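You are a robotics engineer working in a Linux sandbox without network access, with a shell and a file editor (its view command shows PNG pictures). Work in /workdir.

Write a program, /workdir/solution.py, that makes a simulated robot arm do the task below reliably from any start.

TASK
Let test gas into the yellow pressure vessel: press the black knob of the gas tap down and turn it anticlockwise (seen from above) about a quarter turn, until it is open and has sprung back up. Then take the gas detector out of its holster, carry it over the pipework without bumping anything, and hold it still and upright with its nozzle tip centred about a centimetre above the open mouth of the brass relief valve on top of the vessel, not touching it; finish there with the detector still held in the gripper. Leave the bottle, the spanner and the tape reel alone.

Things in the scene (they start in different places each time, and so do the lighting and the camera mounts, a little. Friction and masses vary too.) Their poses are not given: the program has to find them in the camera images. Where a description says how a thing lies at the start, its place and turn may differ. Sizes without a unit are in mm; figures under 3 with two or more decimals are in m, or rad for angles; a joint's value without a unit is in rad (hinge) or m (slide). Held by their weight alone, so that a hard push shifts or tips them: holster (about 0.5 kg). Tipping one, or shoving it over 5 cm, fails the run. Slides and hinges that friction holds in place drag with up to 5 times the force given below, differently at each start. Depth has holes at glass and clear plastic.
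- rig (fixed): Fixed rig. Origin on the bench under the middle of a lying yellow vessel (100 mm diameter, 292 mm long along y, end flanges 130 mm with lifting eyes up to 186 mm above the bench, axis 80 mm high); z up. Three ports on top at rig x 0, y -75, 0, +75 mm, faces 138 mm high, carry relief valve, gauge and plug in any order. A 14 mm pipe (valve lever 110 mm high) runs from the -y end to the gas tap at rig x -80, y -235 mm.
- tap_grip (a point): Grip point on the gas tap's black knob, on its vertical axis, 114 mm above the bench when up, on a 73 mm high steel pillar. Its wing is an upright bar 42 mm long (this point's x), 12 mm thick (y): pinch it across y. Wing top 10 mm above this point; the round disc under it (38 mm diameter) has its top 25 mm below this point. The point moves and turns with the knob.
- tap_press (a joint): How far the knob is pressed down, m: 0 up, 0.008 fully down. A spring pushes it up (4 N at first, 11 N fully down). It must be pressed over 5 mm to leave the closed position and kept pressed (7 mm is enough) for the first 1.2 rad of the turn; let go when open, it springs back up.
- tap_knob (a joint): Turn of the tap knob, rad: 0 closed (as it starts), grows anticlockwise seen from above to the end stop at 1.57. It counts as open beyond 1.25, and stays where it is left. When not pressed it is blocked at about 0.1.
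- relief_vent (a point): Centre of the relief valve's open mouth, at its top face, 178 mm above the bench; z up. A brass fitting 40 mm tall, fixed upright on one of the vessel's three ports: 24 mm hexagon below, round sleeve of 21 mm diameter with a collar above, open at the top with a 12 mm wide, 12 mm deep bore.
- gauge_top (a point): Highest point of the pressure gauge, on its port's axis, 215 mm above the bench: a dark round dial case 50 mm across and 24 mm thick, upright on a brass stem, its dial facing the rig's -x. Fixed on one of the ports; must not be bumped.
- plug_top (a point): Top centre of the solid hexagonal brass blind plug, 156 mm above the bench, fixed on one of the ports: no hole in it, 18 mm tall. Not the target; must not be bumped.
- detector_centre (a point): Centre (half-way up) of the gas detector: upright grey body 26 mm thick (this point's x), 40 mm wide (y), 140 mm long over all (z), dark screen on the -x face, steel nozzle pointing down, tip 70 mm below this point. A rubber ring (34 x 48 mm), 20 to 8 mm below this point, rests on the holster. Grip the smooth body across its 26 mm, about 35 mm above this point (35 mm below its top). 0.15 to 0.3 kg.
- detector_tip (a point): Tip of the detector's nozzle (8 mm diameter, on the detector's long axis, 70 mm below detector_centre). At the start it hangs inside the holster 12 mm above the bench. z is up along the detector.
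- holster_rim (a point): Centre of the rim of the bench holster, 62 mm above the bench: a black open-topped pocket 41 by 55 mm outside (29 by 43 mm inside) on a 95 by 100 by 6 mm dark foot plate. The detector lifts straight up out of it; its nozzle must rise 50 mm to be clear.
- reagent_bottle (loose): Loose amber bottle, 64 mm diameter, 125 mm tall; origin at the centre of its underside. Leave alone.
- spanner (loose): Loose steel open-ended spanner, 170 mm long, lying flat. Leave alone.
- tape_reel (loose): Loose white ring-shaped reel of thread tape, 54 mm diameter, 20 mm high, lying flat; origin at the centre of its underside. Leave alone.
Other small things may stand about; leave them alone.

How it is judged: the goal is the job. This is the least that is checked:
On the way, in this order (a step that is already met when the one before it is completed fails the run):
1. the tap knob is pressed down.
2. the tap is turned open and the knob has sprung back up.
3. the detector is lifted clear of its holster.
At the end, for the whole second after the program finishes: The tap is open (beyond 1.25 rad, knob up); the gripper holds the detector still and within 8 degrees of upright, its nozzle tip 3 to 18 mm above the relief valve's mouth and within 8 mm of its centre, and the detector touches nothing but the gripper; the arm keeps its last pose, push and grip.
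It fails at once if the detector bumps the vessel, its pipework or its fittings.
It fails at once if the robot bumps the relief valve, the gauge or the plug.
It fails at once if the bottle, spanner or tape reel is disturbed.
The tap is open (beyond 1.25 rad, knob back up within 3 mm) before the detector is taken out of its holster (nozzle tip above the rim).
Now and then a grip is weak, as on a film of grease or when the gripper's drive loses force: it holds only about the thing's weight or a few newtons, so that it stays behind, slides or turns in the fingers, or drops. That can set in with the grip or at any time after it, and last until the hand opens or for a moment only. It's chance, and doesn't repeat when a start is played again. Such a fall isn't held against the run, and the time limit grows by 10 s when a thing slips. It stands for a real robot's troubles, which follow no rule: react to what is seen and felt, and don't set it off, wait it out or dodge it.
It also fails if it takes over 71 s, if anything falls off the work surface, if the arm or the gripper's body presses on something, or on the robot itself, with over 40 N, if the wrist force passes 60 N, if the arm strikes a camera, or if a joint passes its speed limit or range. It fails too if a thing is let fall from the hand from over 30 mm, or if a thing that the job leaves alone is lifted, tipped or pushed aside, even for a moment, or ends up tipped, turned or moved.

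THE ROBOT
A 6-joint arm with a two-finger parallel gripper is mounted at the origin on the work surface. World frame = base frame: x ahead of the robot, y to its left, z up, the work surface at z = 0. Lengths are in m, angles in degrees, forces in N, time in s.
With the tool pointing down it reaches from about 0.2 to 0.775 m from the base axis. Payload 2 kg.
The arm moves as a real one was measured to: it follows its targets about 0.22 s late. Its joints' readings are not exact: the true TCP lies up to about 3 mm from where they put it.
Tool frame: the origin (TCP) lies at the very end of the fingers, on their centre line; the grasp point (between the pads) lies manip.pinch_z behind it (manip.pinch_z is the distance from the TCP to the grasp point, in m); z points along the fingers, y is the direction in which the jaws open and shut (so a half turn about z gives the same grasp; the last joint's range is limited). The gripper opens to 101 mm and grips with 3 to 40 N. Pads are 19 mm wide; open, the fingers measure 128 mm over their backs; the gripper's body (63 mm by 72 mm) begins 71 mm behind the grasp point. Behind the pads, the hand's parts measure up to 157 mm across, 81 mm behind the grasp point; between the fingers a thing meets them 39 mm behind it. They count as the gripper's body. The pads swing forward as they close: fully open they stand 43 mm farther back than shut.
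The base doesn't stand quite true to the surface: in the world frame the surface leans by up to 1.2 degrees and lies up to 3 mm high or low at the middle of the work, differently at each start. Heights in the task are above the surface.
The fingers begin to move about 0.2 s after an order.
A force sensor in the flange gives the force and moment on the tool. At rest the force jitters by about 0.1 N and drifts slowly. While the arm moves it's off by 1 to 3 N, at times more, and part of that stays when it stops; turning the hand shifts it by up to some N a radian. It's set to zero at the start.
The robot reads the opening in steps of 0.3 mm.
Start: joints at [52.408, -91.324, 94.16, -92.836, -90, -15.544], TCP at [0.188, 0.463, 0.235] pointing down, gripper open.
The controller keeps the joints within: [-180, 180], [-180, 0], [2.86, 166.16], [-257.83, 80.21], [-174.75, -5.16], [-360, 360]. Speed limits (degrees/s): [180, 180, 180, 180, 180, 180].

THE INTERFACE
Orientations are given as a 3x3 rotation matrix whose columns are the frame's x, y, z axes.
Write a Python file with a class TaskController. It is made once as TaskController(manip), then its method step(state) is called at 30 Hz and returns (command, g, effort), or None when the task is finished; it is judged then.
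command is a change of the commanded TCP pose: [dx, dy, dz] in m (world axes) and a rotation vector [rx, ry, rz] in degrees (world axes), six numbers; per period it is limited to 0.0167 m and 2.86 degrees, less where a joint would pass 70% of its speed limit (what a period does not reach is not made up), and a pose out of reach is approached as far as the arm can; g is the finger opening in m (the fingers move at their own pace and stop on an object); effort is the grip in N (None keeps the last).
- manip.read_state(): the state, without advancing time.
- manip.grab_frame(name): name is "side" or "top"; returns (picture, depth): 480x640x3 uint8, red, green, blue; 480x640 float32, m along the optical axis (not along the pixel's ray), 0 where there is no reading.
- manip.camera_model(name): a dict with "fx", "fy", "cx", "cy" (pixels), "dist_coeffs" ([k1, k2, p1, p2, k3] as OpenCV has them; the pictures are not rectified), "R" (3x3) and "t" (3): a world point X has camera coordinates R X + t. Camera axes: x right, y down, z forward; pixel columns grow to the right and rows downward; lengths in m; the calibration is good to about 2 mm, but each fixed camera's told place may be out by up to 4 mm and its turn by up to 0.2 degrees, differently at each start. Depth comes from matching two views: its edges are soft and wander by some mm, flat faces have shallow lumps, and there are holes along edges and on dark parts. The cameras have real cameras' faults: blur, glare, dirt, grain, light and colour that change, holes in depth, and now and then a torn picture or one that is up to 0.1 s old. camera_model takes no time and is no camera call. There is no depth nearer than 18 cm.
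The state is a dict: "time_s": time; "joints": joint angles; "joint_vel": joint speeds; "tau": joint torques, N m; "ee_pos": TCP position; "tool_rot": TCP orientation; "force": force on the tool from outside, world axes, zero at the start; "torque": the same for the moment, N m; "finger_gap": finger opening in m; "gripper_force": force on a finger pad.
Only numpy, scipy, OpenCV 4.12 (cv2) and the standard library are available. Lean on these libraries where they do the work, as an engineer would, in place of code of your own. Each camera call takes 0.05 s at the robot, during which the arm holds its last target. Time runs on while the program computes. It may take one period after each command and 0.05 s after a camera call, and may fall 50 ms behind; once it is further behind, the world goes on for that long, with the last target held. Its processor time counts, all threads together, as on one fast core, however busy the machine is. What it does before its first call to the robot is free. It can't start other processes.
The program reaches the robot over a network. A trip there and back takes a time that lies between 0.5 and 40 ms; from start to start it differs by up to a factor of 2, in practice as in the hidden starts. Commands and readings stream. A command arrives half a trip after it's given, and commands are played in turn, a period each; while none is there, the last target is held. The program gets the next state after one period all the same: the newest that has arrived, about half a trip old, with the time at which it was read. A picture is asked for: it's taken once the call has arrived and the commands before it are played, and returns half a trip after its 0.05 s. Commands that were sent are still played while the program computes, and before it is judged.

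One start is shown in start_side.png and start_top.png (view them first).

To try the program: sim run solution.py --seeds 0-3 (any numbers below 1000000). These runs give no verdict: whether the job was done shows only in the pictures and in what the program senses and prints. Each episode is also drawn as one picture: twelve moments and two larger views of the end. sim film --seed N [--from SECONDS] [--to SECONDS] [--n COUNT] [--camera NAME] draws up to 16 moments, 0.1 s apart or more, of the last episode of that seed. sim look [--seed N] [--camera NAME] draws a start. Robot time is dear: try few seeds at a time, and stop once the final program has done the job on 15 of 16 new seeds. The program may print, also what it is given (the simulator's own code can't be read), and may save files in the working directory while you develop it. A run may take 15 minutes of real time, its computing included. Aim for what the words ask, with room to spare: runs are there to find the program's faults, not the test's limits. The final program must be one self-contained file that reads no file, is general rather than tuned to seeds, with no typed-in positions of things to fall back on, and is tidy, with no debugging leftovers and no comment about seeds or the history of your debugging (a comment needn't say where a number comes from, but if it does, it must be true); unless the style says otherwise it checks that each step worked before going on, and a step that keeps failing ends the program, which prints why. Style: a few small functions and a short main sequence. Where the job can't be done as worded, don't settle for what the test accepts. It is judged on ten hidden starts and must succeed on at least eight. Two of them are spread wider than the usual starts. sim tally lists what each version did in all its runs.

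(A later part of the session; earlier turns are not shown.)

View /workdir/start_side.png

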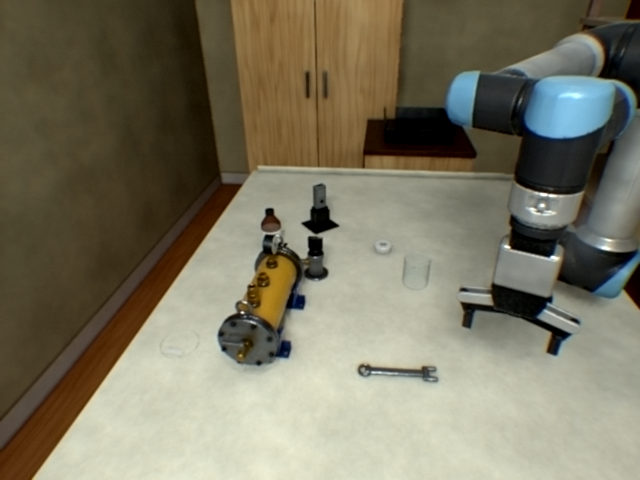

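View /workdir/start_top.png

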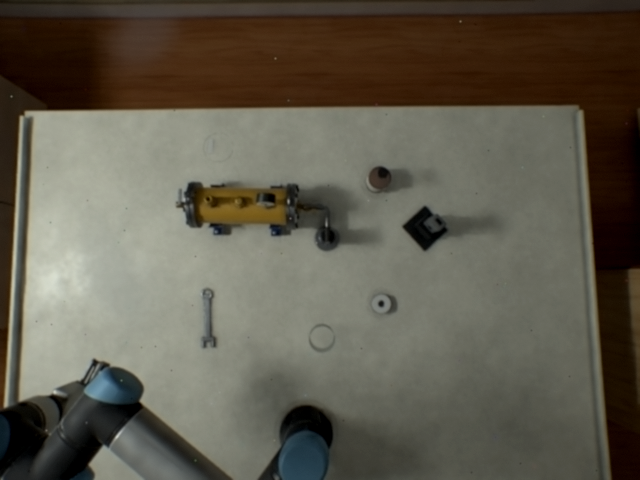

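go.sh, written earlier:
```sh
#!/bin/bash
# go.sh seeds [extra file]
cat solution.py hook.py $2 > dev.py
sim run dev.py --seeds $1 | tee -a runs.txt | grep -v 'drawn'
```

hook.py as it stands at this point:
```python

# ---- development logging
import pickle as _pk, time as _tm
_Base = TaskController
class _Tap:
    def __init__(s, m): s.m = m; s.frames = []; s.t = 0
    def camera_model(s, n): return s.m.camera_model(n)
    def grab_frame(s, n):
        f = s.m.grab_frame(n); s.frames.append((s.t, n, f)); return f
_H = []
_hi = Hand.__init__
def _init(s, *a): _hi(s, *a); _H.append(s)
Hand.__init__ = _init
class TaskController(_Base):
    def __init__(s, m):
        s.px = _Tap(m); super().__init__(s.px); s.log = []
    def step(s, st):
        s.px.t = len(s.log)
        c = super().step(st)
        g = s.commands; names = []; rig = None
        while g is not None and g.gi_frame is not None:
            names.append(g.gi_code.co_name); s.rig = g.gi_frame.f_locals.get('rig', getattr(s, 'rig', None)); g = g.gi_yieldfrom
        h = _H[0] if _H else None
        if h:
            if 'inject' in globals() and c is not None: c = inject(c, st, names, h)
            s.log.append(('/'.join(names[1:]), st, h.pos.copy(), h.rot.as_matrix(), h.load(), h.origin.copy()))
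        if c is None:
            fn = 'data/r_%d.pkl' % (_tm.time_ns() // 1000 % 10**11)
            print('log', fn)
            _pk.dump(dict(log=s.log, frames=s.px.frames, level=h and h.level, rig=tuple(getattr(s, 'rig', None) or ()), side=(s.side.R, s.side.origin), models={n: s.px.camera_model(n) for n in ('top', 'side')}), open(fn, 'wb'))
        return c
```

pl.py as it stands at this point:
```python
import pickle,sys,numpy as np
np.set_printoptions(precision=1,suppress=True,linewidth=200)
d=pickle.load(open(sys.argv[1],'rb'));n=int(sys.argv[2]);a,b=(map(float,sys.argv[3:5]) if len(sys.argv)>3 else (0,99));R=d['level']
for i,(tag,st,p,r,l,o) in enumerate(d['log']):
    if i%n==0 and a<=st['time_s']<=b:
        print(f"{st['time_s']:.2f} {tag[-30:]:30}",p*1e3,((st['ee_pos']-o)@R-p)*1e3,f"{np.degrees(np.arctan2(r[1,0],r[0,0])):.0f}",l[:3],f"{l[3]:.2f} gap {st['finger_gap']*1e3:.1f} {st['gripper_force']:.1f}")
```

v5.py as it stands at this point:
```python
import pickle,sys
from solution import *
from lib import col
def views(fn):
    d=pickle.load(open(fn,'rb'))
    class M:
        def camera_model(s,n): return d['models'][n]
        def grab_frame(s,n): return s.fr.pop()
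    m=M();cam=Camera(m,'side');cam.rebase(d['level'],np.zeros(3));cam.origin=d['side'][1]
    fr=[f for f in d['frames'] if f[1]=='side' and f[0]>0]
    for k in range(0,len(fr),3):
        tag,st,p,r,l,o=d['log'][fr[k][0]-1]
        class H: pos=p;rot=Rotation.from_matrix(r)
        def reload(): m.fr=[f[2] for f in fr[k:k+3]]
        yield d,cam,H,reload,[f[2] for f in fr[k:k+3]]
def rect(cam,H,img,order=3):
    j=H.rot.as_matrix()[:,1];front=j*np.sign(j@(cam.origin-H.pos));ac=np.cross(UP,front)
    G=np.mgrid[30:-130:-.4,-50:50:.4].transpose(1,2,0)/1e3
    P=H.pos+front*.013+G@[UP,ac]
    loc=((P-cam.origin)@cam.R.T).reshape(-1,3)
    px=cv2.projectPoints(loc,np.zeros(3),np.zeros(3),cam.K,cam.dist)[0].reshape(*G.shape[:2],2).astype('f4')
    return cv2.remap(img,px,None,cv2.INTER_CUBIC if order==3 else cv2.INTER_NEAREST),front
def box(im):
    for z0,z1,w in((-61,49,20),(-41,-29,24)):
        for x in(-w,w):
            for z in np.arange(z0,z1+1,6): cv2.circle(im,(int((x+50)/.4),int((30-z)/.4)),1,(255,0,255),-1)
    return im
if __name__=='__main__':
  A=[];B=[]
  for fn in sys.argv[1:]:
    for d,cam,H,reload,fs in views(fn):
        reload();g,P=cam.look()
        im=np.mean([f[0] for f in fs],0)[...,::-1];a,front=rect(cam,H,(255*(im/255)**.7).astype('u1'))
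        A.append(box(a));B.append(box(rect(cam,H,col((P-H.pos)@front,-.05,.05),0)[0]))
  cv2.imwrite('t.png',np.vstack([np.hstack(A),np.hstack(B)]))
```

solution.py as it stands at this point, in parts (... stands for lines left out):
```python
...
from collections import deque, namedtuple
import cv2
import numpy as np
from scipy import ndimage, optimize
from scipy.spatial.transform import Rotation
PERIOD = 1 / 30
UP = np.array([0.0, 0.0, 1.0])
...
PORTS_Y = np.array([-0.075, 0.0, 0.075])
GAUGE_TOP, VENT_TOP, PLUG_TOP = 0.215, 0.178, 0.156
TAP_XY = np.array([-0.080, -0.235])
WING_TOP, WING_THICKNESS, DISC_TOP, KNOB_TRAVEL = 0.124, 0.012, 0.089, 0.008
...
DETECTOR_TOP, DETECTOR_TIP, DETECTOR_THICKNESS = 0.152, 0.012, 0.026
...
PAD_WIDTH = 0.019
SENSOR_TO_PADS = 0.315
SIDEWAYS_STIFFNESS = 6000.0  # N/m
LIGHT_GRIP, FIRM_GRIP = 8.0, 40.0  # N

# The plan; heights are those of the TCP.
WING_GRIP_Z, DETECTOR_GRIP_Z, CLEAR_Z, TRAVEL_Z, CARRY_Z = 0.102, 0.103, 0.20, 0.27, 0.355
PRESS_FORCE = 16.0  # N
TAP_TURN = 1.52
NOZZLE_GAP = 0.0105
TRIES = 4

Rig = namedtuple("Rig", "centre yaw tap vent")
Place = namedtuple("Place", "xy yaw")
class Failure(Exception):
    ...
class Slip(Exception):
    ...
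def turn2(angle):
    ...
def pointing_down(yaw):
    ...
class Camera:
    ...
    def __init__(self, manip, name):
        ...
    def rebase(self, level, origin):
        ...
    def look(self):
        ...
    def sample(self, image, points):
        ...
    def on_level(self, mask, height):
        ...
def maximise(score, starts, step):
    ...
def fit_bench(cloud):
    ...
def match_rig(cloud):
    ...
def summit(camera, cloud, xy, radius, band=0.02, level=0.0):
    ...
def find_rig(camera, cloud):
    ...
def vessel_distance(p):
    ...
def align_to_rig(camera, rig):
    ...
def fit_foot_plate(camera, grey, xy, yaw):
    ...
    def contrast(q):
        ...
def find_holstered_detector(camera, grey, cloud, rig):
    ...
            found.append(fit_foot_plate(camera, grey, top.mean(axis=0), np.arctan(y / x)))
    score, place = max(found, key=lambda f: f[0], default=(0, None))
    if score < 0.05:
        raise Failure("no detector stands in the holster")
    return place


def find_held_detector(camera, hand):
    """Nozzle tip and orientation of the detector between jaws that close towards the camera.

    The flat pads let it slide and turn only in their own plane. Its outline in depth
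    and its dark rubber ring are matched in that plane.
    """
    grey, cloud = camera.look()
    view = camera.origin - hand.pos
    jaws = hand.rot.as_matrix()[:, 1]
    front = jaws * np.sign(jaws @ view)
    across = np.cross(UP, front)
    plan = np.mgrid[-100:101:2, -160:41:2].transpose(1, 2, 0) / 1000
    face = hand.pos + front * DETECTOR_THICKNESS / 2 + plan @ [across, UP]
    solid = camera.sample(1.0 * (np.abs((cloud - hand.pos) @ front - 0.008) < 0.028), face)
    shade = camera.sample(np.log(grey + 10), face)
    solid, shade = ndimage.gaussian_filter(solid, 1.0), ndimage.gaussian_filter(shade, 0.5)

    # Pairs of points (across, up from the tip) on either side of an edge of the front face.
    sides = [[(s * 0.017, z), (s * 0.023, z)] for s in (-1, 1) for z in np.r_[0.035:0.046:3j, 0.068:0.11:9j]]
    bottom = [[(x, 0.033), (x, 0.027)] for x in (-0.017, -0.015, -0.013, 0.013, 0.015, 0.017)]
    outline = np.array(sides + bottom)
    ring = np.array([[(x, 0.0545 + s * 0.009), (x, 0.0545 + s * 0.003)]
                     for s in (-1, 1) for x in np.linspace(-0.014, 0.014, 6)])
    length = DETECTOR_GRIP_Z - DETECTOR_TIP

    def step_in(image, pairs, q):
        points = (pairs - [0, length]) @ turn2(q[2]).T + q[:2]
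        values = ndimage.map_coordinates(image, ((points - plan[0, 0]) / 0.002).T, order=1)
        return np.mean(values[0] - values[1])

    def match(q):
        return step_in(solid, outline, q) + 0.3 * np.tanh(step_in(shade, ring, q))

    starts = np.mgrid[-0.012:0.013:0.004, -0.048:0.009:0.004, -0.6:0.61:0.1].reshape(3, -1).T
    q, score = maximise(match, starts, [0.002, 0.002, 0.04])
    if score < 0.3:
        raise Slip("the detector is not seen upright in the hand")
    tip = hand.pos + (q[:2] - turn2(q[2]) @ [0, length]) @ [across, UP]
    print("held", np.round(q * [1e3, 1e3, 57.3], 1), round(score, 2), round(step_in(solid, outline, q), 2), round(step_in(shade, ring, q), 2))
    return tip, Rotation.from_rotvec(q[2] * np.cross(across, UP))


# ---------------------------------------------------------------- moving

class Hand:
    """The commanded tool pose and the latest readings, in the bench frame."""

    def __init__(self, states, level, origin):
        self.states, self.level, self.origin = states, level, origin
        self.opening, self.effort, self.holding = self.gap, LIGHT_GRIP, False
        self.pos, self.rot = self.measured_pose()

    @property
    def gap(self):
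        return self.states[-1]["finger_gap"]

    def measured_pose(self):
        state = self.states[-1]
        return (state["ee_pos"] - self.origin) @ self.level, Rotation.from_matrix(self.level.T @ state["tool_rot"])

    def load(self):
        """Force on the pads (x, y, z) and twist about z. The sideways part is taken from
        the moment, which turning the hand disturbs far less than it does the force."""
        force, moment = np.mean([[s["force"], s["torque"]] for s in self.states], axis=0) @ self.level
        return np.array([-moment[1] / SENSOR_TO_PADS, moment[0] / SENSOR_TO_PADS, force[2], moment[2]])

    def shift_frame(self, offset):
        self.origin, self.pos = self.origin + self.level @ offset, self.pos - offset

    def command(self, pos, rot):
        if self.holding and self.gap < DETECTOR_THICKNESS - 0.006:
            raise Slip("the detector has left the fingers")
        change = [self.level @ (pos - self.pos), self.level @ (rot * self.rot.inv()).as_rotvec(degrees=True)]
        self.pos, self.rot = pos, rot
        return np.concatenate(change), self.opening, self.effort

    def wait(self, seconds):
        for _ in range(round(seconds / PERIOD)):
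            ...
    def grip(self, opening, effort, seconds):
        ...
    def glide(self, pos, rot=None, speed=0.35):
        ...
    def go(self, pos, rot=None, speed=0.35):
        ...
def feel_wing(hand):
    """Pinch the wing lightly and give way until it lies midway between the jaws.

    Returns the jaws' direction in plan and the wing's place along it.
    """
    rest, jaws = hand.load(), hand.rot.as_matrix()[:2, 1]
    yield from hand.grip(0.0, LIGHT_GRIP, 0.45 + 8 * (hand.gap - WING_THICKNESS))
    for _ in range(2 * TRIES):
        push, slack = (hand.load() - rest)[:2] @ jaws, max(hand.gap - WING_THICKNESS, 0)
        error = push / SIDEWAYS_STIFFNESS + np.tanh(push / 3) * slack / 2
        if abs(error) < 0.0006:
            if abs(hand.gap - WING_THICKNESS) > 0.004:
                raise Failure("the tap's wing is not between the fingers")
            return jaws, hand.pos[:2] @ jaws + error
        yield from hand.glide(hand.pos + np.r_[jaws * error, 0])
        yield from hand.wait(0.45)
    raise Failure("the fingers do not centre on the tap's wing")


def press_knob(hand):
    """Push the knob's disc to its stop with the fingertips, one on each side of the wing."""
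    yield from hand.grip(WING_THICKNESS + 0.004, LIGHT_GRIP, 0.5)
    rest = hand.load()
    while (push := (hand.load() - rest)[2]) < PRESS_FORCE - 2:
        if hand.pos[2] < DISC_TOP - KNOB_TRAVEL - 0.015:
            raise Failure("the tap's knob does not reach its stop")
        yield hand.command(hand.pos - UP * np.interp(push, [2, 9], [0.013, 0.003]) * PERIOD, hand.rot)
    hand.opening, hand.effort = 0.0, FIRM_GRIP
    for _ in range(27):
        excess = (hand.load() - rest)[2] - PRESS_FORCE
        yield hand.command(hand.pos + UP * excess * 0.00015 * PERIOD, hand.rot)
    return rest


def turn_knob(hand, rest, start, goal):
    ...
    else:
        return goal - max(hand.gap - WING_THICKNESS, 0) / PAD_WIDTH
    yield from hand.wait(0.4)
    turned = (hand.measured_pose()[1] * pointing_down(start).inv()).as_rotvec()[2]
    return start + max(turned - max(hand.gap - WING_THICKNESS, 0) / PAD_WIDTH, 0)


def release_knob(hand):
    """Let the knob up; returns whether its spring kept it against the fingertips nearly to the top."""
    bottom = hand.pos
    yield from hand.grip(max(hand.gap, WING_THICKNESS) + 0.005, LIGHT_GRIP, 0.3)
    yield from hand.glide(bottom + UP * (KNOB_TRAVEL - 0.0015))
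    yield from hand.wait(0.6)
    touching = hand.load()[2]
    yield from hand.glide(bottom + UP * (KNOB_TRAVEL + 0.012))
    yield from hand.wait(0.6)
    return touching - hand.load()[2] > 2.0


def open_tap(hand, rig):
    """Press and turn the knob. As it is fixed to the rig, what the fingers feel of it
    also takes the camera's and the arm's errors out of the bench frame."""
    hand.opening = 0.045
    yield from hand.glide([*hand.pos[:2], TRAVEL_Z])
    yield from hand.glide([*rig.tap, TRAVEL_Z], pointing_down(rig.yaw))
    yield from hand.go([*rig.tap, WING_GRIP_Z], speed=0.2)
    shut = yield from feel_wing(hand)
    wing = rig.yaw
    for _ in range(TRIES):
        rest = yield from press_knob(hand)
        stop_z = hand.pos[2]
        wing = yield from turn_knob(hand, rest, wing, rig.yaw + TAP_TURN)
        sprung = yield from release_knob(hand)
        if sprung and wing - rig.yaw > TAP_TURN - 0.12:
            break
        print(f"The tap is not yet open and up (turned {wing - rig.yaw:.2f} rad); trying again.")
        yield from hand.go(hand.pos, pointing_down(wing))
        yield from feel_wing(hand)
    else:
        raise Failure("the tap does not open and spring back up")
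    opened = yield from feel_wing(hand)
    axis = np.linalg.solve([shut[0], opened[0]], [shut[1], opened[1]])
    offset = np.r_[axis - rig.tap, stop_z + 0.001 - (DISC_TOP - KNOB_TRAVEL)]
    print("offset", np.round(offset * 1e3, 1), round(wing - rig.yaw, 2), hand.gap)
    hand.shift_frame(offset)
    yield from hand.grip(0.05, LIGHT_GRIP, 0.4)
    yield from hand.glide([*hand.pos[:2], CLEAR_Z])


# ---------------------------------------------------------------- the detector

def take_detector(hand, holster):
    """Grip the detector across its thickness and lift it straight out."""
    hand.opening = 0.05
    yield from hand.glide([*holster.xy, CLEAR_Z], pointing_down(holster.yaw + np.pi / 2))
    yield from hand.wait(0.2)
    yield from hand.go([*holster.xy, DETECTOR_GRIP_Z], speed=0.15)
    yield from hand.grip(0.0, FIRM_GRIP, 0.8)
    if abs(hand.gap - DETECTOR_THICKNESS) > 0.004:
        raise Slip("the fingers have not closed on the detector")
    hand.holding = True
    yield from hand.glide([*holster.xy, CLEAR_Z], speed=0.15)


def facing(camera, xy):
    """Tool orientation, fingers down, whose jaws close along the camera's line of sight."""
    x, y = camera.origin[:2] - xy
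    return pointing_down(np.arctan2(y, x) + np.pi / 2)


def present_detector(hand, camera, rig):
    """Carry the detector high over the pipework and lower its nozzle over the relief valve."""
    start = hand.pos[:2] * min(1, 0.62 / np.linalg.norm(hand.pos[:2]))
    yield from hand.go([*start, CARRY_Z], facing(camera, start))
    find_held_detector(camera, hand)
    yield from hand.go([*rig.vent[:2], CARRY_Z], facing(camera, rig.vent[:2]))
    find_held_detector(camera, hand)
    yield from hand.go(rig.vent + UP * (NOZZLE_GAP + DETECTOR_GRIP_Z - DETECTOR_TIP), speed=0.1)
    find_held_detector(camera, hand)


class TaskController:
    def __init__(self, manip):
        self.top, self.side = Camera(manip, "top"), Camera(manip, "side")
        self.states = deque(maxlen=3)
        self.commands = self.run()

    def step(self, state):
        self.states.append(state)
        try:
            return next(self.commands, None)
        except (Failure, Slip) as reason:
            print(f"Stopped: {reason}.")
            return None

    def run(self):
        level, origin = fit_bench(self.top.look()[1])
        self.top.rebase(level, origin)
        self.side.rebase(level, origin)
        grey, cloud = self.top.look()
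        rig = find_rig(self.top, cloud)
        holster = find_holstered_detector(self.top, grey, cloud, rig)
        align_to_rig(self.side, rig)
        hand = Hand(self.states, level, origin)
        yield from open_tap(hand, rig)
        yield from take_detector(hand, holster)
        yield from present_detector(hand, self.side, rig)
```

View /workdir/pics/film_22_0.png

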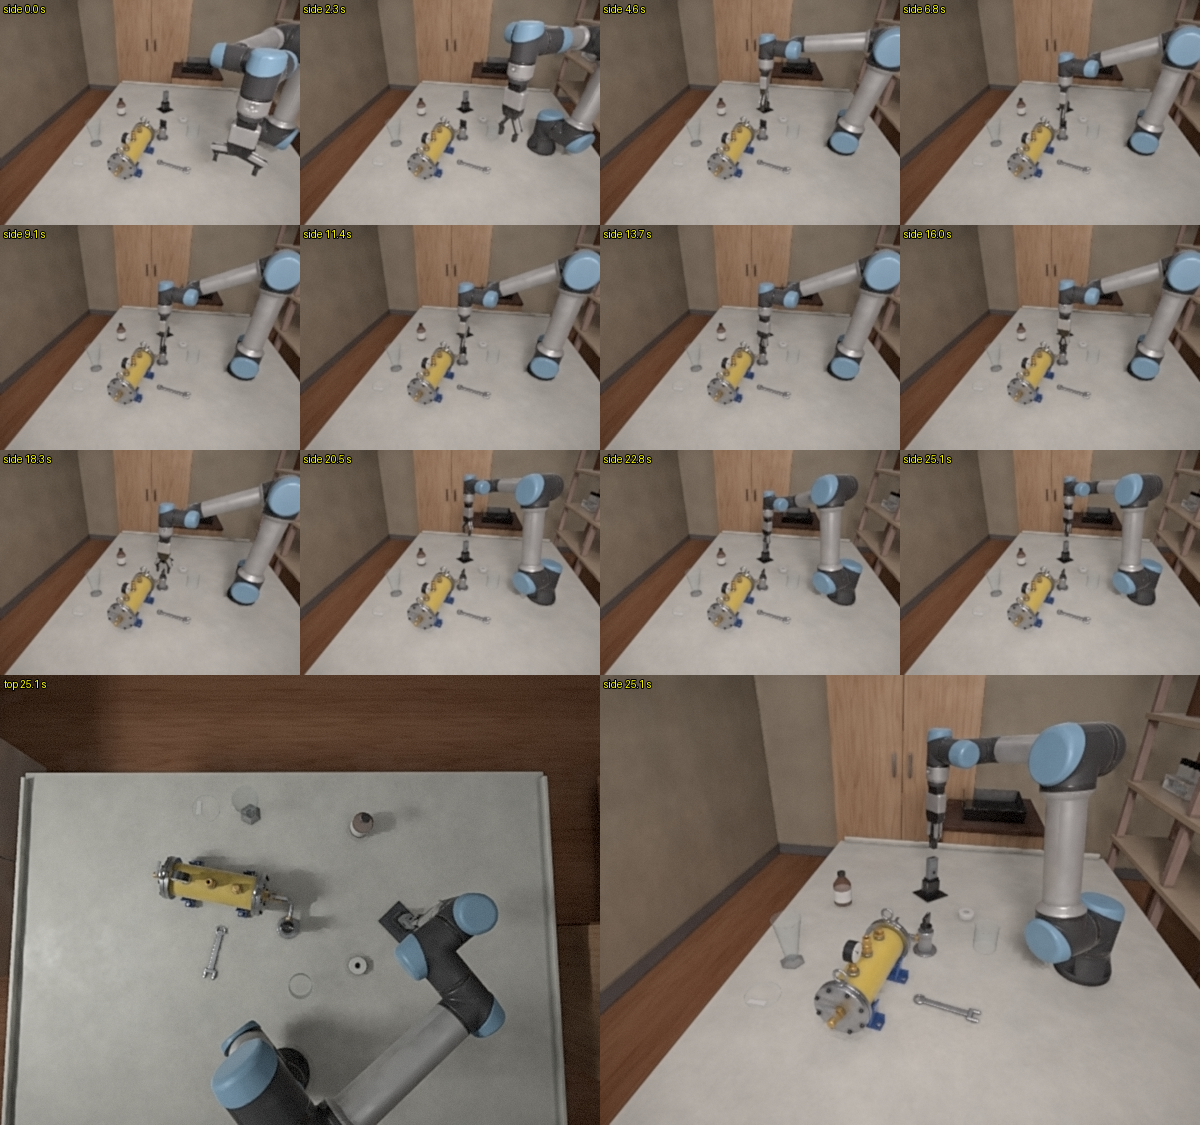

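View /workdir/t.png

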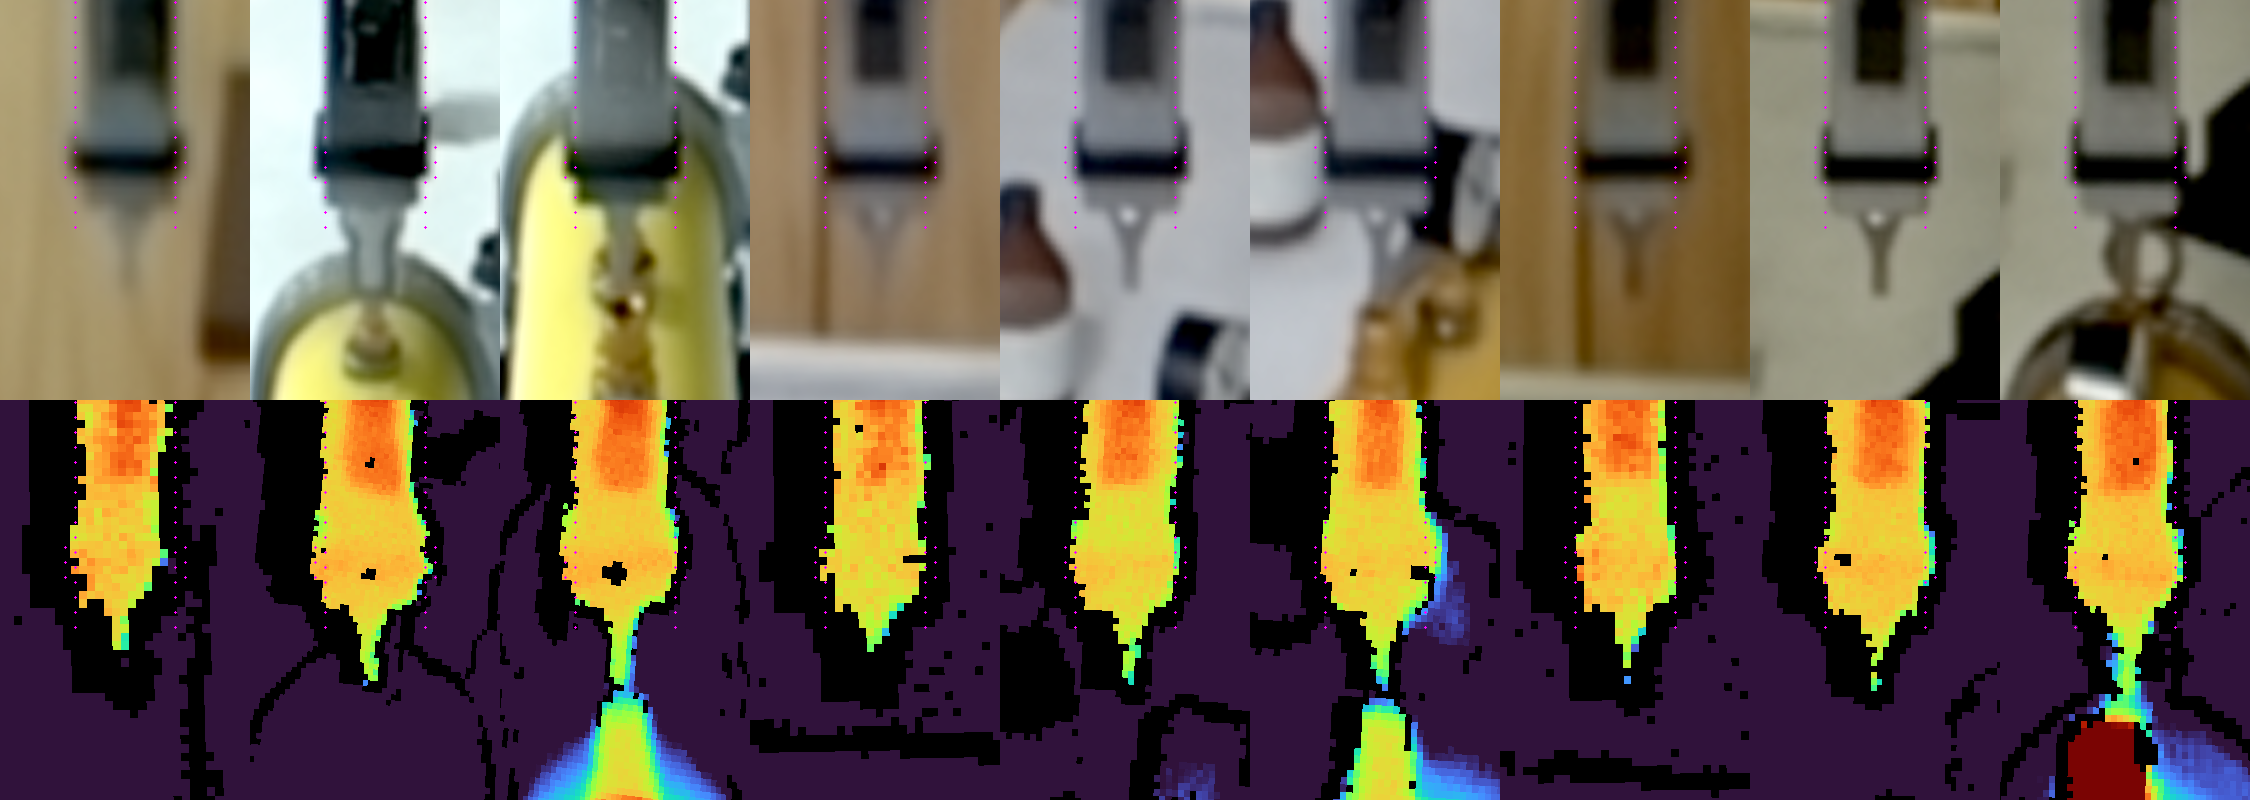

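```bash
cd /workdir; cat > t5.py <<'E'
from v5 import *
import glob,time
def fit(camera, hand, W):
    grey, cloud = camera.look()
    jaws = hand.rot.as_matrix()[:, 1]
    front = jaws * np.sign(jaws @ (camera.origin - hand.pos))
    across = np.cross(UP, front)
    plan = np.mgrid[-100:101:2, -160:41:2].transpose(1, 2, 0) / 1000
    face = hand.pos + front * DETECTOR_THICKNESS / 2 + plan @ [across, UP]
    solid = ndimage.gaussian_filter(camera.sample(1.0 * (np.abs((cloud - hand.pos) @ front) < 0.04), face), 1.5)
    shade = ndimage.gaussian_filter(camera.sample(np.log(grey + 10), face), 0.5)
    length = DETECTOR_GRIP_Z - DETECTOR_TIP
    def edges(xs, zs, dx, dz):
        m = np.array([(x, z) for x in xs for z in zs]); m=np.r_[m,m*[-1,1]]
        d = np.c_[np.sign(m[:,0])*dx, np.full(len(m),dz)]
        return np.array([m - d, m + d]) - [0, length]
    sides = edges([0.02], np.linspace(0.072, 0.11, 8), 0.002, 0)
    ends = edges([0.024], np.linspace(0.051, 0.063, 4), 0.002, 0)
    nozzle = edges([0.004], np.linspace(0.012, 0.022, 3), 0.002, 0)
    outline = np.concatenate([edges([0.0185], np.linspace(0.072, 0.11, 6), 0.004, 0), edges([0.022], [0.052, 0.06], 0.004, 0),
                              edges([0.005], [0.016, 0.022, 0.028], 0.004, 0), edges([0.013,0.016], [0.039], 0, -0.004)], axis=1)
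    ring = np.concatenate([edges(np.linspace(0.003, 0.016, 4), [z], 0, dz) for z, dz in ((0.061, -0.003), (0.049, 0.003))], axis=1)
    def step(image, pairs, q):
        v = ndimage.map_coordinates(image, ((pairs @ turn2(q[2]).T + q[:2] - plan[0, 0]) / 0.002).transpose(2,0,1), order=1)
        return v[0] - v[1]
    lines=np.concatenate([sides,ends,nozzle],axis=1)
    def parts(q):
        return np.array([step(solid, outline, q).mean(), np.tanh(step(shade, ring, q)).mean(), np.tanh(np.abs(2*step(shade, lines, q))).mean(), -(q[0]/0.01)**2])
    starts = np.mgrid[-0.008:0.009:0.004, -0.048:0.009:0.004, -0.6:0.61:0.1].reshape(3, -1).T
    q, score = maximise(lambda q: parts(q)@W, starts, [0.002, 0.002, 0.04])
    return q, q[:2] - turn2(q[2]) @ [0, length]+[0,length], parts(q)
np.set_printoptions(precision=2,suppress=True,linewidth=200)
for fn in sorted(glob.glob('data/r_*')):
    for d,cam,H,reload,fs in views(fn):
        o=[]
        for W in ([1,.5,0,.02],[1,.7,1,.02],[.5,1,1,.02]):
            reload();t=time.process_time();q,tip,p=fit(cam,H,W);o+=[np.r_[tip*1e3,np.degrees(q[2])].round(1)]
        print(fn[-9:-4],(H.pos*1e3).round(),*o,p[:3],round(time.process_time()-t,2))
E
OMP_NUM_THREADS=1 python3 t5.py
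```

```text
24714 [ 545. -295.  355.] [-1.7 -0.1 -1.8] [ 0.7 -0.3 -0.7] [ 2.  -0.9  0. ] [0.52 0.83 0.41] 0.39
24714 [619.  77. 355.] [ 0.9  0.1 -0.5] [ 2.   0.5 -0. ] [ 2.   0.4 -0. ] [0.65 0.88 0.66] 0.32
24714 [619.  77. 279.] [ 3.4 -0.7  1.3] [ 2.2 -0.8  0.5] [ 2.2 -0.8  0.5] [0.61 0.86 0.54] 0.4
96411 [ 540. -304.  355.] [1.3 0.1 0.6] [ 3.8 -0.1  2.2] [ 4.1 -0.3  2.3] [0.58 0.87 0.43] 0.35
96411 [546.  93. 355.] [ 1.  -1.   0.1] [ 0.9 -1.1 -0.3] [ 2. -1. -0.] [0.61 0.94 0.62] 0.35
96411 [546.  93. 279.] [ 0.6 -1.1  0.6] [ 1.2 -1.1  0.6] [ 1.1 -1.1  0.5] [0.69 0.93 0.62] 0.32
07741 [ 459. -417.  355.] [-1.5  1.  -0. ] [-0.5  1.1 -0.5] [ 0.2  1.  -0.2] [0.44 0.79 0.53] 0.35
07741 [563. 275. 355.] [-3.1  1.3 -0.3] [-2.1  2.2 -0.3] [-2.1  2.9 -0.4] [0.66 0.82 0.85] 0.38
07741 [563. 275. 279.] [-0.8  0.9  0.6] [-0.9  1.   0.4] [-1.   0.9  0.3] [0.72 0.76 0.63] 0.31
```

```bash
cd /workdir; python3 - <<'E'
s=open('solution.py').read()
def between(a,b,new):
    global s
    i=s.index(a);j=s.index(b,i) if b else len(s);s=s[:i]+new+s[j:]
def rep(a,b):
    global s
    assert s.count(a)==1,a;s=s.replace(a,b)
between('def find_held_detector','# ---------------------------------------------------------------- moving','''def edge_pairs(xs, zs, dx, dz):
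    """Points just before and just after edges of the held detector's front face, mirrored
    left and right. Given as (across, up from the nozzle tip), returned relative to the TCP."""
    on_edge = np.array([(side * x, z - TIP_BELOW_TCP) for side in (-1, 1) for x in xs for z in zs])
    half_step = np.c_[np.sign(on_edge[:, 0]) * dx, np.full(len(on_edge), dz)]
    return np.stack([on_edge - half_step, on_edge + half_step], axis=1)


def find_held_detector(camera, hand):
    """Nozzle tip and tilt of the detector between jaws that close along the line of sight.

    The flat pads let it slide and turn only in their own plane. In that plane, match its
    outline in depth, its dark rubber ring and its edges in the picture.
    """
    outline = np.concatenate([edge_pairs([0.0185], np.linspace(0.072, 0.11, 6), 0.004, 0),
                              edge_pairs([0.022], [0.052, 0.06], 0.004, 0),
                              edge_pairs([0.013, 0.016], [0.039], 0, -0.004),
                              edge_pairs([0.005], [0.016, 0.022, 0.028], 0.004, 0)])
    ring = np.concatenate([edge_pairs(np.linspace(0.003, 0.016, 4), [0.061], 0, -0.003),
                           edge_pairs(np.linspace(0.003, 0.016, 4), [0.049], 0, 0.003)])
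    edges = np.concatenate([edge_pairs([0.02], np.linspace(0.072, 0.11, 8), 0.002, 0),
                            edge_pairs([0.024], np.linspace(0.051, 0.063, 4), 0.002, 0),
                            edge_pairs([0.004], np.linspace(0.012, 0.022, 3), 0.002, 0)])

    grey, cloud = camera.look()
    jaws = hand.rot.as_matrix()[:, 1]
    front = jaws * np.sign(jaws @ (camera.origin - hand.pos))
    axes = np.array([np.cross(UP, front), UP])
    grid = np.mgrid[-100:101:2, -160:41:2].transpose(1, 2, 0) / 1000
    face = hand.pos + front * DETECTOR_THICKNESS / 2 + grid @ axes
    solid = ndimage.gaussian_filter(camera.sample(1.0 * (np.abs((cloud - hand.pos) @ front) < 0.04), face), 1.5)
    shade = ndimage.gaussian_filter(camera.sample(np.log(grey + 10), face), 0.5)

    def drop(image, pairs, q):
        cells = (pairs @ turn2(q[2]).T + q[:2] - grid[0, 0]) / 0.002
        before, after = ndimage.map_coordinates(image, cells.T, order=1)
        return before - after

    def match(q):
        return (0.8 * drop(solid, outline, q).mean() + np.tanh(drop(shade, ring, q)).mean()
                + np.tanh(2 * np.abs(drop(shade, edges, q))).mean() - (q[0] / 0.07) ** 2)

    starts = np.mgrid[-0.004:0.005:0.004, -0.048:0.009:0.004, -0.6:0.61:0.08].reshape(3, -1).T
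    q = maximise(match, starts, [0.002, 0.002, 0.04])[0]
    print("held", np.round(q * [1e3, 1e3, 57.3], 1), round(match(q), 2), round(drop(solid, outline, q).mean(), 2), round(1e3 * np.nanmedian(camera.sample((cloud - hand.pos) @ front, face[45:56, 62:72] + UP * q[1])) - 13, 1))  # DEV
    if drop(solid, outline, q).mean() < 0.35:
        raise Slip("the detector is not seen upright in the hand")
    return hand.pos + (q[:2] + turn2(q[2]) @ [0, -TIP_BELOW_TCP]) @ axes, Rotation.from_rotvec(q[2] * front)


''')
rep('PRESS_FORCE = 16.0  # N','TIP_BELOW_TCP = DETECTOR_GRIP_Z - DETECTOR_TIP\nPRESS_FORCE = 15.0  # N')
rep('''self.opening, self.effort, self.holding = self.gap, LIGHT_GRIP, False
''','''self.opening, self.effort = self.gap, LIGHT_GRIP
        self.patience, self.weak_for = None, 0.0
''')
rep('''    def measured_pose(self):''','''    @property
    def firm(self):
        return self.states[-1]["gripper_force"] > FIRM_GRIP / 2

    def measured_pose(self):''')
rep('''    def command(self, pos, rot):
        if self.holding and self.gap < DETECTOR_THICKNESS - 0.006:
            raise Slip("the detector has left the fingers")
''','''    def watch_grip(self):
        """Raise Slip if the detector is gone, or the grip has been weak for over `patience` seconds."""
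        self.weak_for = 0.0 if self.firm else self.weak_for + PERIOD
        if abs(self.gap - DETECTOR_THICKNESS) > 0.005:
            raise Slip("the detector is not between the fingers")
        if self.weak_for > self.patience:
            raise Slip("the grip has gone weak")

    def command(self, pos, rot):
        if self.patience is not None:
            self.watch_grip()
''')
rep('0.45 + 8 * (hand.gap','0.55 + 8 * (hand.gap')
between('def press_knob','def release_knob','''def push_until(hand, rest, force):
    """Go down, ever more slowly as the knob's spring resists, until it pushes back with the force."""
    while (push := (hand.load() - rest)[2]) < force:
        if hand.pos[2] < DISC_TOP - KNOB_TRAVEL - 0.02:
            raise Failure("the tap's knob is not felt under the fingers")
        yield hand.command(hand.pos - UP * np.interp(push, [2, 8], [0.014, 0.003]) * PERIOD, hand.rot)


def give_way(load):
    """Step of the target that relieves the sideways load and keeps up the pressing force."""
    return np.clip((load[:3] - UP * PRESS_FORCE) * [0.0005, 0.0005, 0.00015], -0.008, 0.008) * PERIOD


def press_knob(hand):
    """Set the fingertips on the knob's disc, pinch the wing and push the knob to its stop."""
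    yield from hand.grip(WING_THICKNESS + 0.004, LIGHT_GRIP, 0.5)
    rest = hand.load()
    yield from push_until(hand, rest, 2.5)
    yield from hand.grip(0.0, FIRM_GRIP, 0.4)
    yield from push_until(hand, rest, PRESS_FORCE - 1)
    for _ in range(20):
        yield hand.command(hand.pos + give_way(hand.load() - rest), hand.rot)
    return rest


def turn_knob(hand, rest, start, goal):
    """Turn the pressed knob until the goal, or until it jams or prises the jaws apart.

    Returns the yaw that the wing has reached.
    """
    bottom = hand.pos[2]
    for yaw in np.r_[np.arange(start, goal, 0.55 * PERIOD), goal]:
        load = hand.load() - rest
        if hand.gap > WING_THICKNESS + 0.003 or abs(load[3]) > 1.2:
            break
        yield hand.command(np.minimum(hand.pos + give_way(load), [np.inf, np.inf, bottom]), pointing_down(yaw))
    yield from hand.wait(0.45)
    turned = (hand.measured_pose()[1] * pointing_down(start).inv()).as_rotvec()[2]
    return start + max(turned - max(hand.gap - WING_THICKNESS, 0) / PAD_WIDTH, 0)


''')
rep('KNOB_TRAVEL - 0.0015','KNOB_TRAVEL - 0.002')
rep('''        yield from hand.go(hand.pos, pointing_down(wing))''','''        hand.opening = 0.045
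        yield from hand.go(hand.pos, pointing_down(wing))''')
rep('round(wing - rig.yaw, 2), hand.gap)','round(wing - rig.yaw, 2), hand.gap)  # DEV')
rep('stop_z + 0.001','stop_z + 0.0007')
between('def take_detector',None,'''def take_detector(hand, holster):
    """Grip the detector across its thickness and lift it straight out."""
    hand.opening = 0.05
    if np.linalg.norm(hand.pos[:2] - holster.xy) > 0.01:
        yield from hand.glide([*holster.xy, max(hand.pos[2], CLEAR_Z)], grip_on(holster))
        yield from hand.wait(0.2)
    yield from hand.go([*holster.xy, DETECTOR_GRIP_Z], grip_on(holster), speed=0.2)
    yield from hand.grip(0.0, FIRM_GRIP, 0.7)
    hand.patience, hand.weak_for = 0.05, 0.0
    yield from hand.glide([*holster.xy, CLEAR_Z], speed=0.15)


def grip_on(holster):
    """Tool orientation whose jaws close across the holstered detector's thickness."""
    return pointing_down(holster.yaw + np.pi / 2)


def facing(camera, xy):
    """Tool orientation, fingers down, whose jaws close along the camera's line of sight."""
    x, y = camera.origin[:2] - xy
    return pointing_down(np.arctan2(y, x) + np.pi / 2)


def high_above(xy):
    """The point at carrying height over xy, drawn in if that is beyond easy reach."""
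    return np.r_[xy * min(1, 0.64 / np.linalg.norm(xy)), CARRY_Z]


def carry_detector(hand, camera, rig):
    """Carry the detector to above the valve, high enough to clear the gauge even if it slides."""
    hand.patience = 0.6
    yield from hand.glide(high_above(hand.pos[:2]))
    yield from hand.go([*rig.vent[:2], CARRY_Z], facing(camera, rig.vent[:2]))


def aim_nozzle(hand, camera, rig):
    """Look where the nozzle is and bring it upright over the valve's mouth, until it is seen there."""
    goal = rig.vent + UP * NOZZLE_GAP
    for _ in range(TRIES + 1):
        tip, tilt = find_held_detector(camera, hand)
        print("  err", np.round((tip - goal) * 1e3, 1))  # DEV
        yield from hand.wait(PERIOD)
        if np.linalg.norm(tip - goal) < 0.003 and tilt.magnitude() < 0.05 and hand.firm:
            return
        righting = tilt.inv() if tilt.magnitude() > 0.03 else Rotation.identity()
        target = goal + righting.apply(hand.pos - tip)
        if tip[2] > goal[2] + 0.02 and (tilt.magnitude() > 0.03 or np.linalg.norm((tip - goal)[:2]) > 0.005):
            yield from hand.glide([*target[:2], hand.pos[2]], righting * hand.rot)
            righting = Rotation.identity()
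        yield from hand.go(target, righting * hand.rot, speed=0.1)
    raise Slip("the detector does not keep still in the fingers")


def put_back(hand, holster):
    """Lower the detector into its holster, circling a little so that it finds the pocket."""
    if np.linalg.norm(hand.pos[:2] - holster.xy) > 0.002:
        yield from hand.glide([*hand.pos[:2], CARRY_Z])
        yield from hand.glide(high_above(holster.xy), grip_on(holster))
        yield from hand.glide([*holster.xy, CLEAR_Z + 0.03])
        yield from hand.glide([*holster.xy, 0.17])
    for i, z in enumerate(np.arange(hand.pos[2], DETECTOR_GRIP_Z + 0.010, -0.025 * PERIOD)):
        if hand.gap < DETECTOR_THICKNESS - 0.005:
            break
        if hand.firm:
            hand.effort = LIGHT_GRIP
        yield hand.command(np.r_[holster.xy + turn2(0.3 * i) @ [0.004, 0], z], hand.rot)
    yield from hand.glide([*holster.xy, hand.pos[2]])
    yield from hand.wait(0.3)


def start_over(hand, holster, camera, rig, lookout):
    """After a slip: put the detector back if it is still held, let go, and find it again."""
    hand.patience = None
    never_left = np.linalg.norm(hand.pos[:2] - holster.xy) < 0.002 and hand.pos[2] < DETECTOR_GRIP_Z + 0.02
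    if hand.gap > DETECTOR_THICKNESS - 0.005:
        yield from put_back(hand, holster)
    yield from hand.grip(0.05, LIGHT_GRIP, 0.5)
    if never_left:
        return holster
    yield from hand.glide([*hand.pos[:2], max(hand.pos[2], TRAVEL_Z)])
    yield from hand.glide([*lookout, TRAVEL_Z], speed=0.45)
    yield from hand.wait(0.3)
    return find_holstered_detector(camera, *camera.look(), rig)


class TaskController:
    def __init__(self, manip):
        self.top, self.side = Camera(manip, "top"), Camera(manip, "side")
        self.states = deque(maxlen=3)
        self.commands = self.run()

    def step(self, state):
        self.states.append(state)
        try:
            return next(self.commands, None)
        except Failure as reason:
            print(f"Stopped: {reason}.")
            return None

    def run(self):
        level, origin = fit_bench(self.top.look()[1])
        self.top.rebase(level, origin)
        self.side.rebase(level, origin)
        grey, cloud = self.top.look()
        rig = find_rig(self.top, cloud)
        holster = find_holstered_detector(self.top, grey, cloud, rig)
        align_to_rig(self.side, rig)
        hand = Hand(self.states, level, origin)
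        lookout = hand.pos[:2]

        yield from open_tap(hand, rig)
        for _ in range(TRIES):
            try:
                yield from take_detector(hand, holster)
                yield from carry_detector(hand, self.side, rig)
                yield from aim_nozzle(hand, self.side, rig)
                print("The tap is open and the nozzle is over the relief valve.")
                return
            except Slip as reason:
                print(f"Starting over with the detector: {reason}.")
                holster = yield from start_over(hand, holster, self.top, rig, lookout)
        raise Failure("the detector keeps slipping")
''')
open('solution.py','w').write(s)
s=open('hook.py').read()
s=s.replace("            print('log', fn)","""            print('log', fn)
            w = [(round(l[1]['time_s'], 1), l[0].split('/')[0][:5], round(l[1]['gripper_force'])) for a, l in zip(s.log, s.log[12:]) if a[6] == (0, 40) and l[6] == (0, 40) and l[1]['gripper_force'] < 28 and a[1]['gripper_force'] > 1]
            if w: print('WEAK', w[0], w[len(w) // 2], w[-1], len(w))""").replace("h.origin.copy()))","h.origin.copy(), (h.opening, h.effort)))")
open('hook.py','w').write(s)
E
sed -i 's/(tag,st,p,r,l,o) in/(tag,st,p,r,l,o,*_) in/' pl.py; sed -i 's/tag,st,p,r,l,o=/tag,st,p,r,l,o,*_=/' v5.py; ./go.sh 4-11
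```

```text
seed 4: ran (33.05 s, 0.38 s of it while the program computed)
  peaks (forces smoothed over 0.04 s; joint_speed as a share of its limit): {'wrist_N': 21.19, 'joint_speed': 0.27}
  printed:
    offset [ 5.4  3.5 -1.9] 1.52 0.011544
    held [-1.6 -0.9  1.2] 2.18 0.66 -0.1
      err [-0.3 -0.1 74.7]
    held [-0.1 -1.   0. ] 2.2 0.65 0.1
      err [ 0.4  0.1 -0.2]
    The tap is open and the nozzle is over the relief valve.
    log data/r_18282003352.pkl
seed 5: ran (30.92 s, 0.3 s of it while the program computed)
  peaks (forces smoothed over 0.04 s; joint_speed as a share of its limit): {'wrist_N': 24.61, 'joint_speed': 0.32}
  printed:
    offset [ 1.9  0.1 -2.3] 1.52 0.011544
    held [ 1.1 -1.  -0.1] 2.0 0.59 1.7
      err [-0.9 -0.2 74.5]
    held [ 0.5 -1.  -0.1] 1.88 0.66 -0.5
      err [ 0.6  0.1 -0. ]
    The tap is open and the nozzle is over the relief valve.
    log data/r_18271113964.pkl
seed 6: ran (32.11 s, 0.25 s of it while the program computed)
  peaks (forces smoothed over 0.04 s; joint_speed as a share of its limit): {'wrist_N': 21.03, 'joint_speed': 0.37}
  printed:
    offset [2.1 4.  0.2] 1.52 0.011544
    held [ 0.  -1.   0.5] 1.95 0.62 1.9
      err [-0.8 -0.2 74.5]
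    held [ 0.8 -1.   0.2] 2.05 0.65 1.3
      err [-0.3 -0.1 -0. ]
    The tap is open and the nozzle is over the relief valve.
    log data/r_18273751458.pkl
seed 7: ran (43.86 s, 0.43 s of it while the program computed)
  peaks (forces smoothed over 0.04 s; joint_speed as a share of its limit): {'wrist_N': 23.25, 'joint_speed': 0.38}
  printed:
    offset [ 2.8  3.9 -3.3] 1.52 0.011544
    Starting over with the detector: the detector is not between the fingers.
    held [-0. -1.  0.] 1.83 0.64 -0.4
      err [-0.  -0.  74.5]
    held [-0.2 -0.5  0.9] 1.87 0.63 -0.3
      err [-1.2 -0.4  0.5]
    The tap is open and the nozzle is over the relief valve.
    log data/r_18350973528.pkl
    WEAK (23.7, 'take_', 22) (24.1, 'take_', 22) (24.4, 'take_', 0) 20
seed 8: ran (31.0 s, 0.38 s of it while the program computed)
  peaks (forces smoothed over 0.04 s; joint_speed as a share of its limit): {'wrist_N': 23.03, 'joint_speed': 0.29}
  printed:
    offset [-1.5  3.7  3.3] 1.52 0.011544
    held [-0.   1.   0.1] 1.91 0.69 0.9
      err [-0.1 -0.  76.5]
    held [ 0. -0.  0.] 2.11 0.7 1.2
      err [ 0.1  0.  -1. ]
    The tap is open and the nozzle is over the relief valve.
    log data/r_18393631515.pkl
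seed 9: ran (31.42 s, 0.33 s of it while the program computed)
  peaks (forces smoothed over 0.04 s; joint_speed as a share of its limit): {'wrist_N': 23.16, 'joint_speed': 0.27}
  printed:
    offset [-5.   0.6 -4. ] 1.52 0.011544
    held [-1.4  1.5  0.2] 2.12 0.68 0.7
      err [ 1.2  0.2 77.1]
    held [-0.5  1.1  0.4] 2.05 0.67 -0.5
      err [-1.2 -0.2 -0.5]
    The tap is open and the nozzle is over the relief valve.
    log data/r_18401377889.pkl
seed 10: ran (31.4 s, 0.38 s of it while the program computed)
  peaks (forces smoothed over 0.04 s; joint_speed as a share of its limit): {'wrist_N': 23.24, 'joint_speed': 0.41}
  printed:
    offset [0.9 2.1 0.3] 1.52 0.011544
    held [-0.  1.  0.] 1.92 0.65 -0.9
      err [-0.  -0.  76.5]
    held [ 0.3 -0.7  0.9] 1.96 0.61 0.4
      err [-1.7 -0.5 -1.6]
    The tap is open and the nozzle is over the relief valve.
    log data/r_18410591007.pkl
seed 11: ran (31.8 s, 0.25 s of it while the program computed)
  peaks (forces smoothed over 0.04 s; joint_speed as a share of its limit): {'wrist_N': 26.03, 'joint_speed': 0.36}
  printed:
    offset [ 3.1  4.4 -5.6] 1.52 0.011544
    held [ 0.1 -1.2  0.9] 1.88 0.65 3.5
      err [-1.5 -0.2 74.3]
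    held [ 0.6 -2.7  1.4] 1.96 0.69 3.9
      err [-1.4 -0.2 -1.4]
    The tap is open and the nozzle is over the relief valve.
    log data/r_18452953457.pkl
8 run
```

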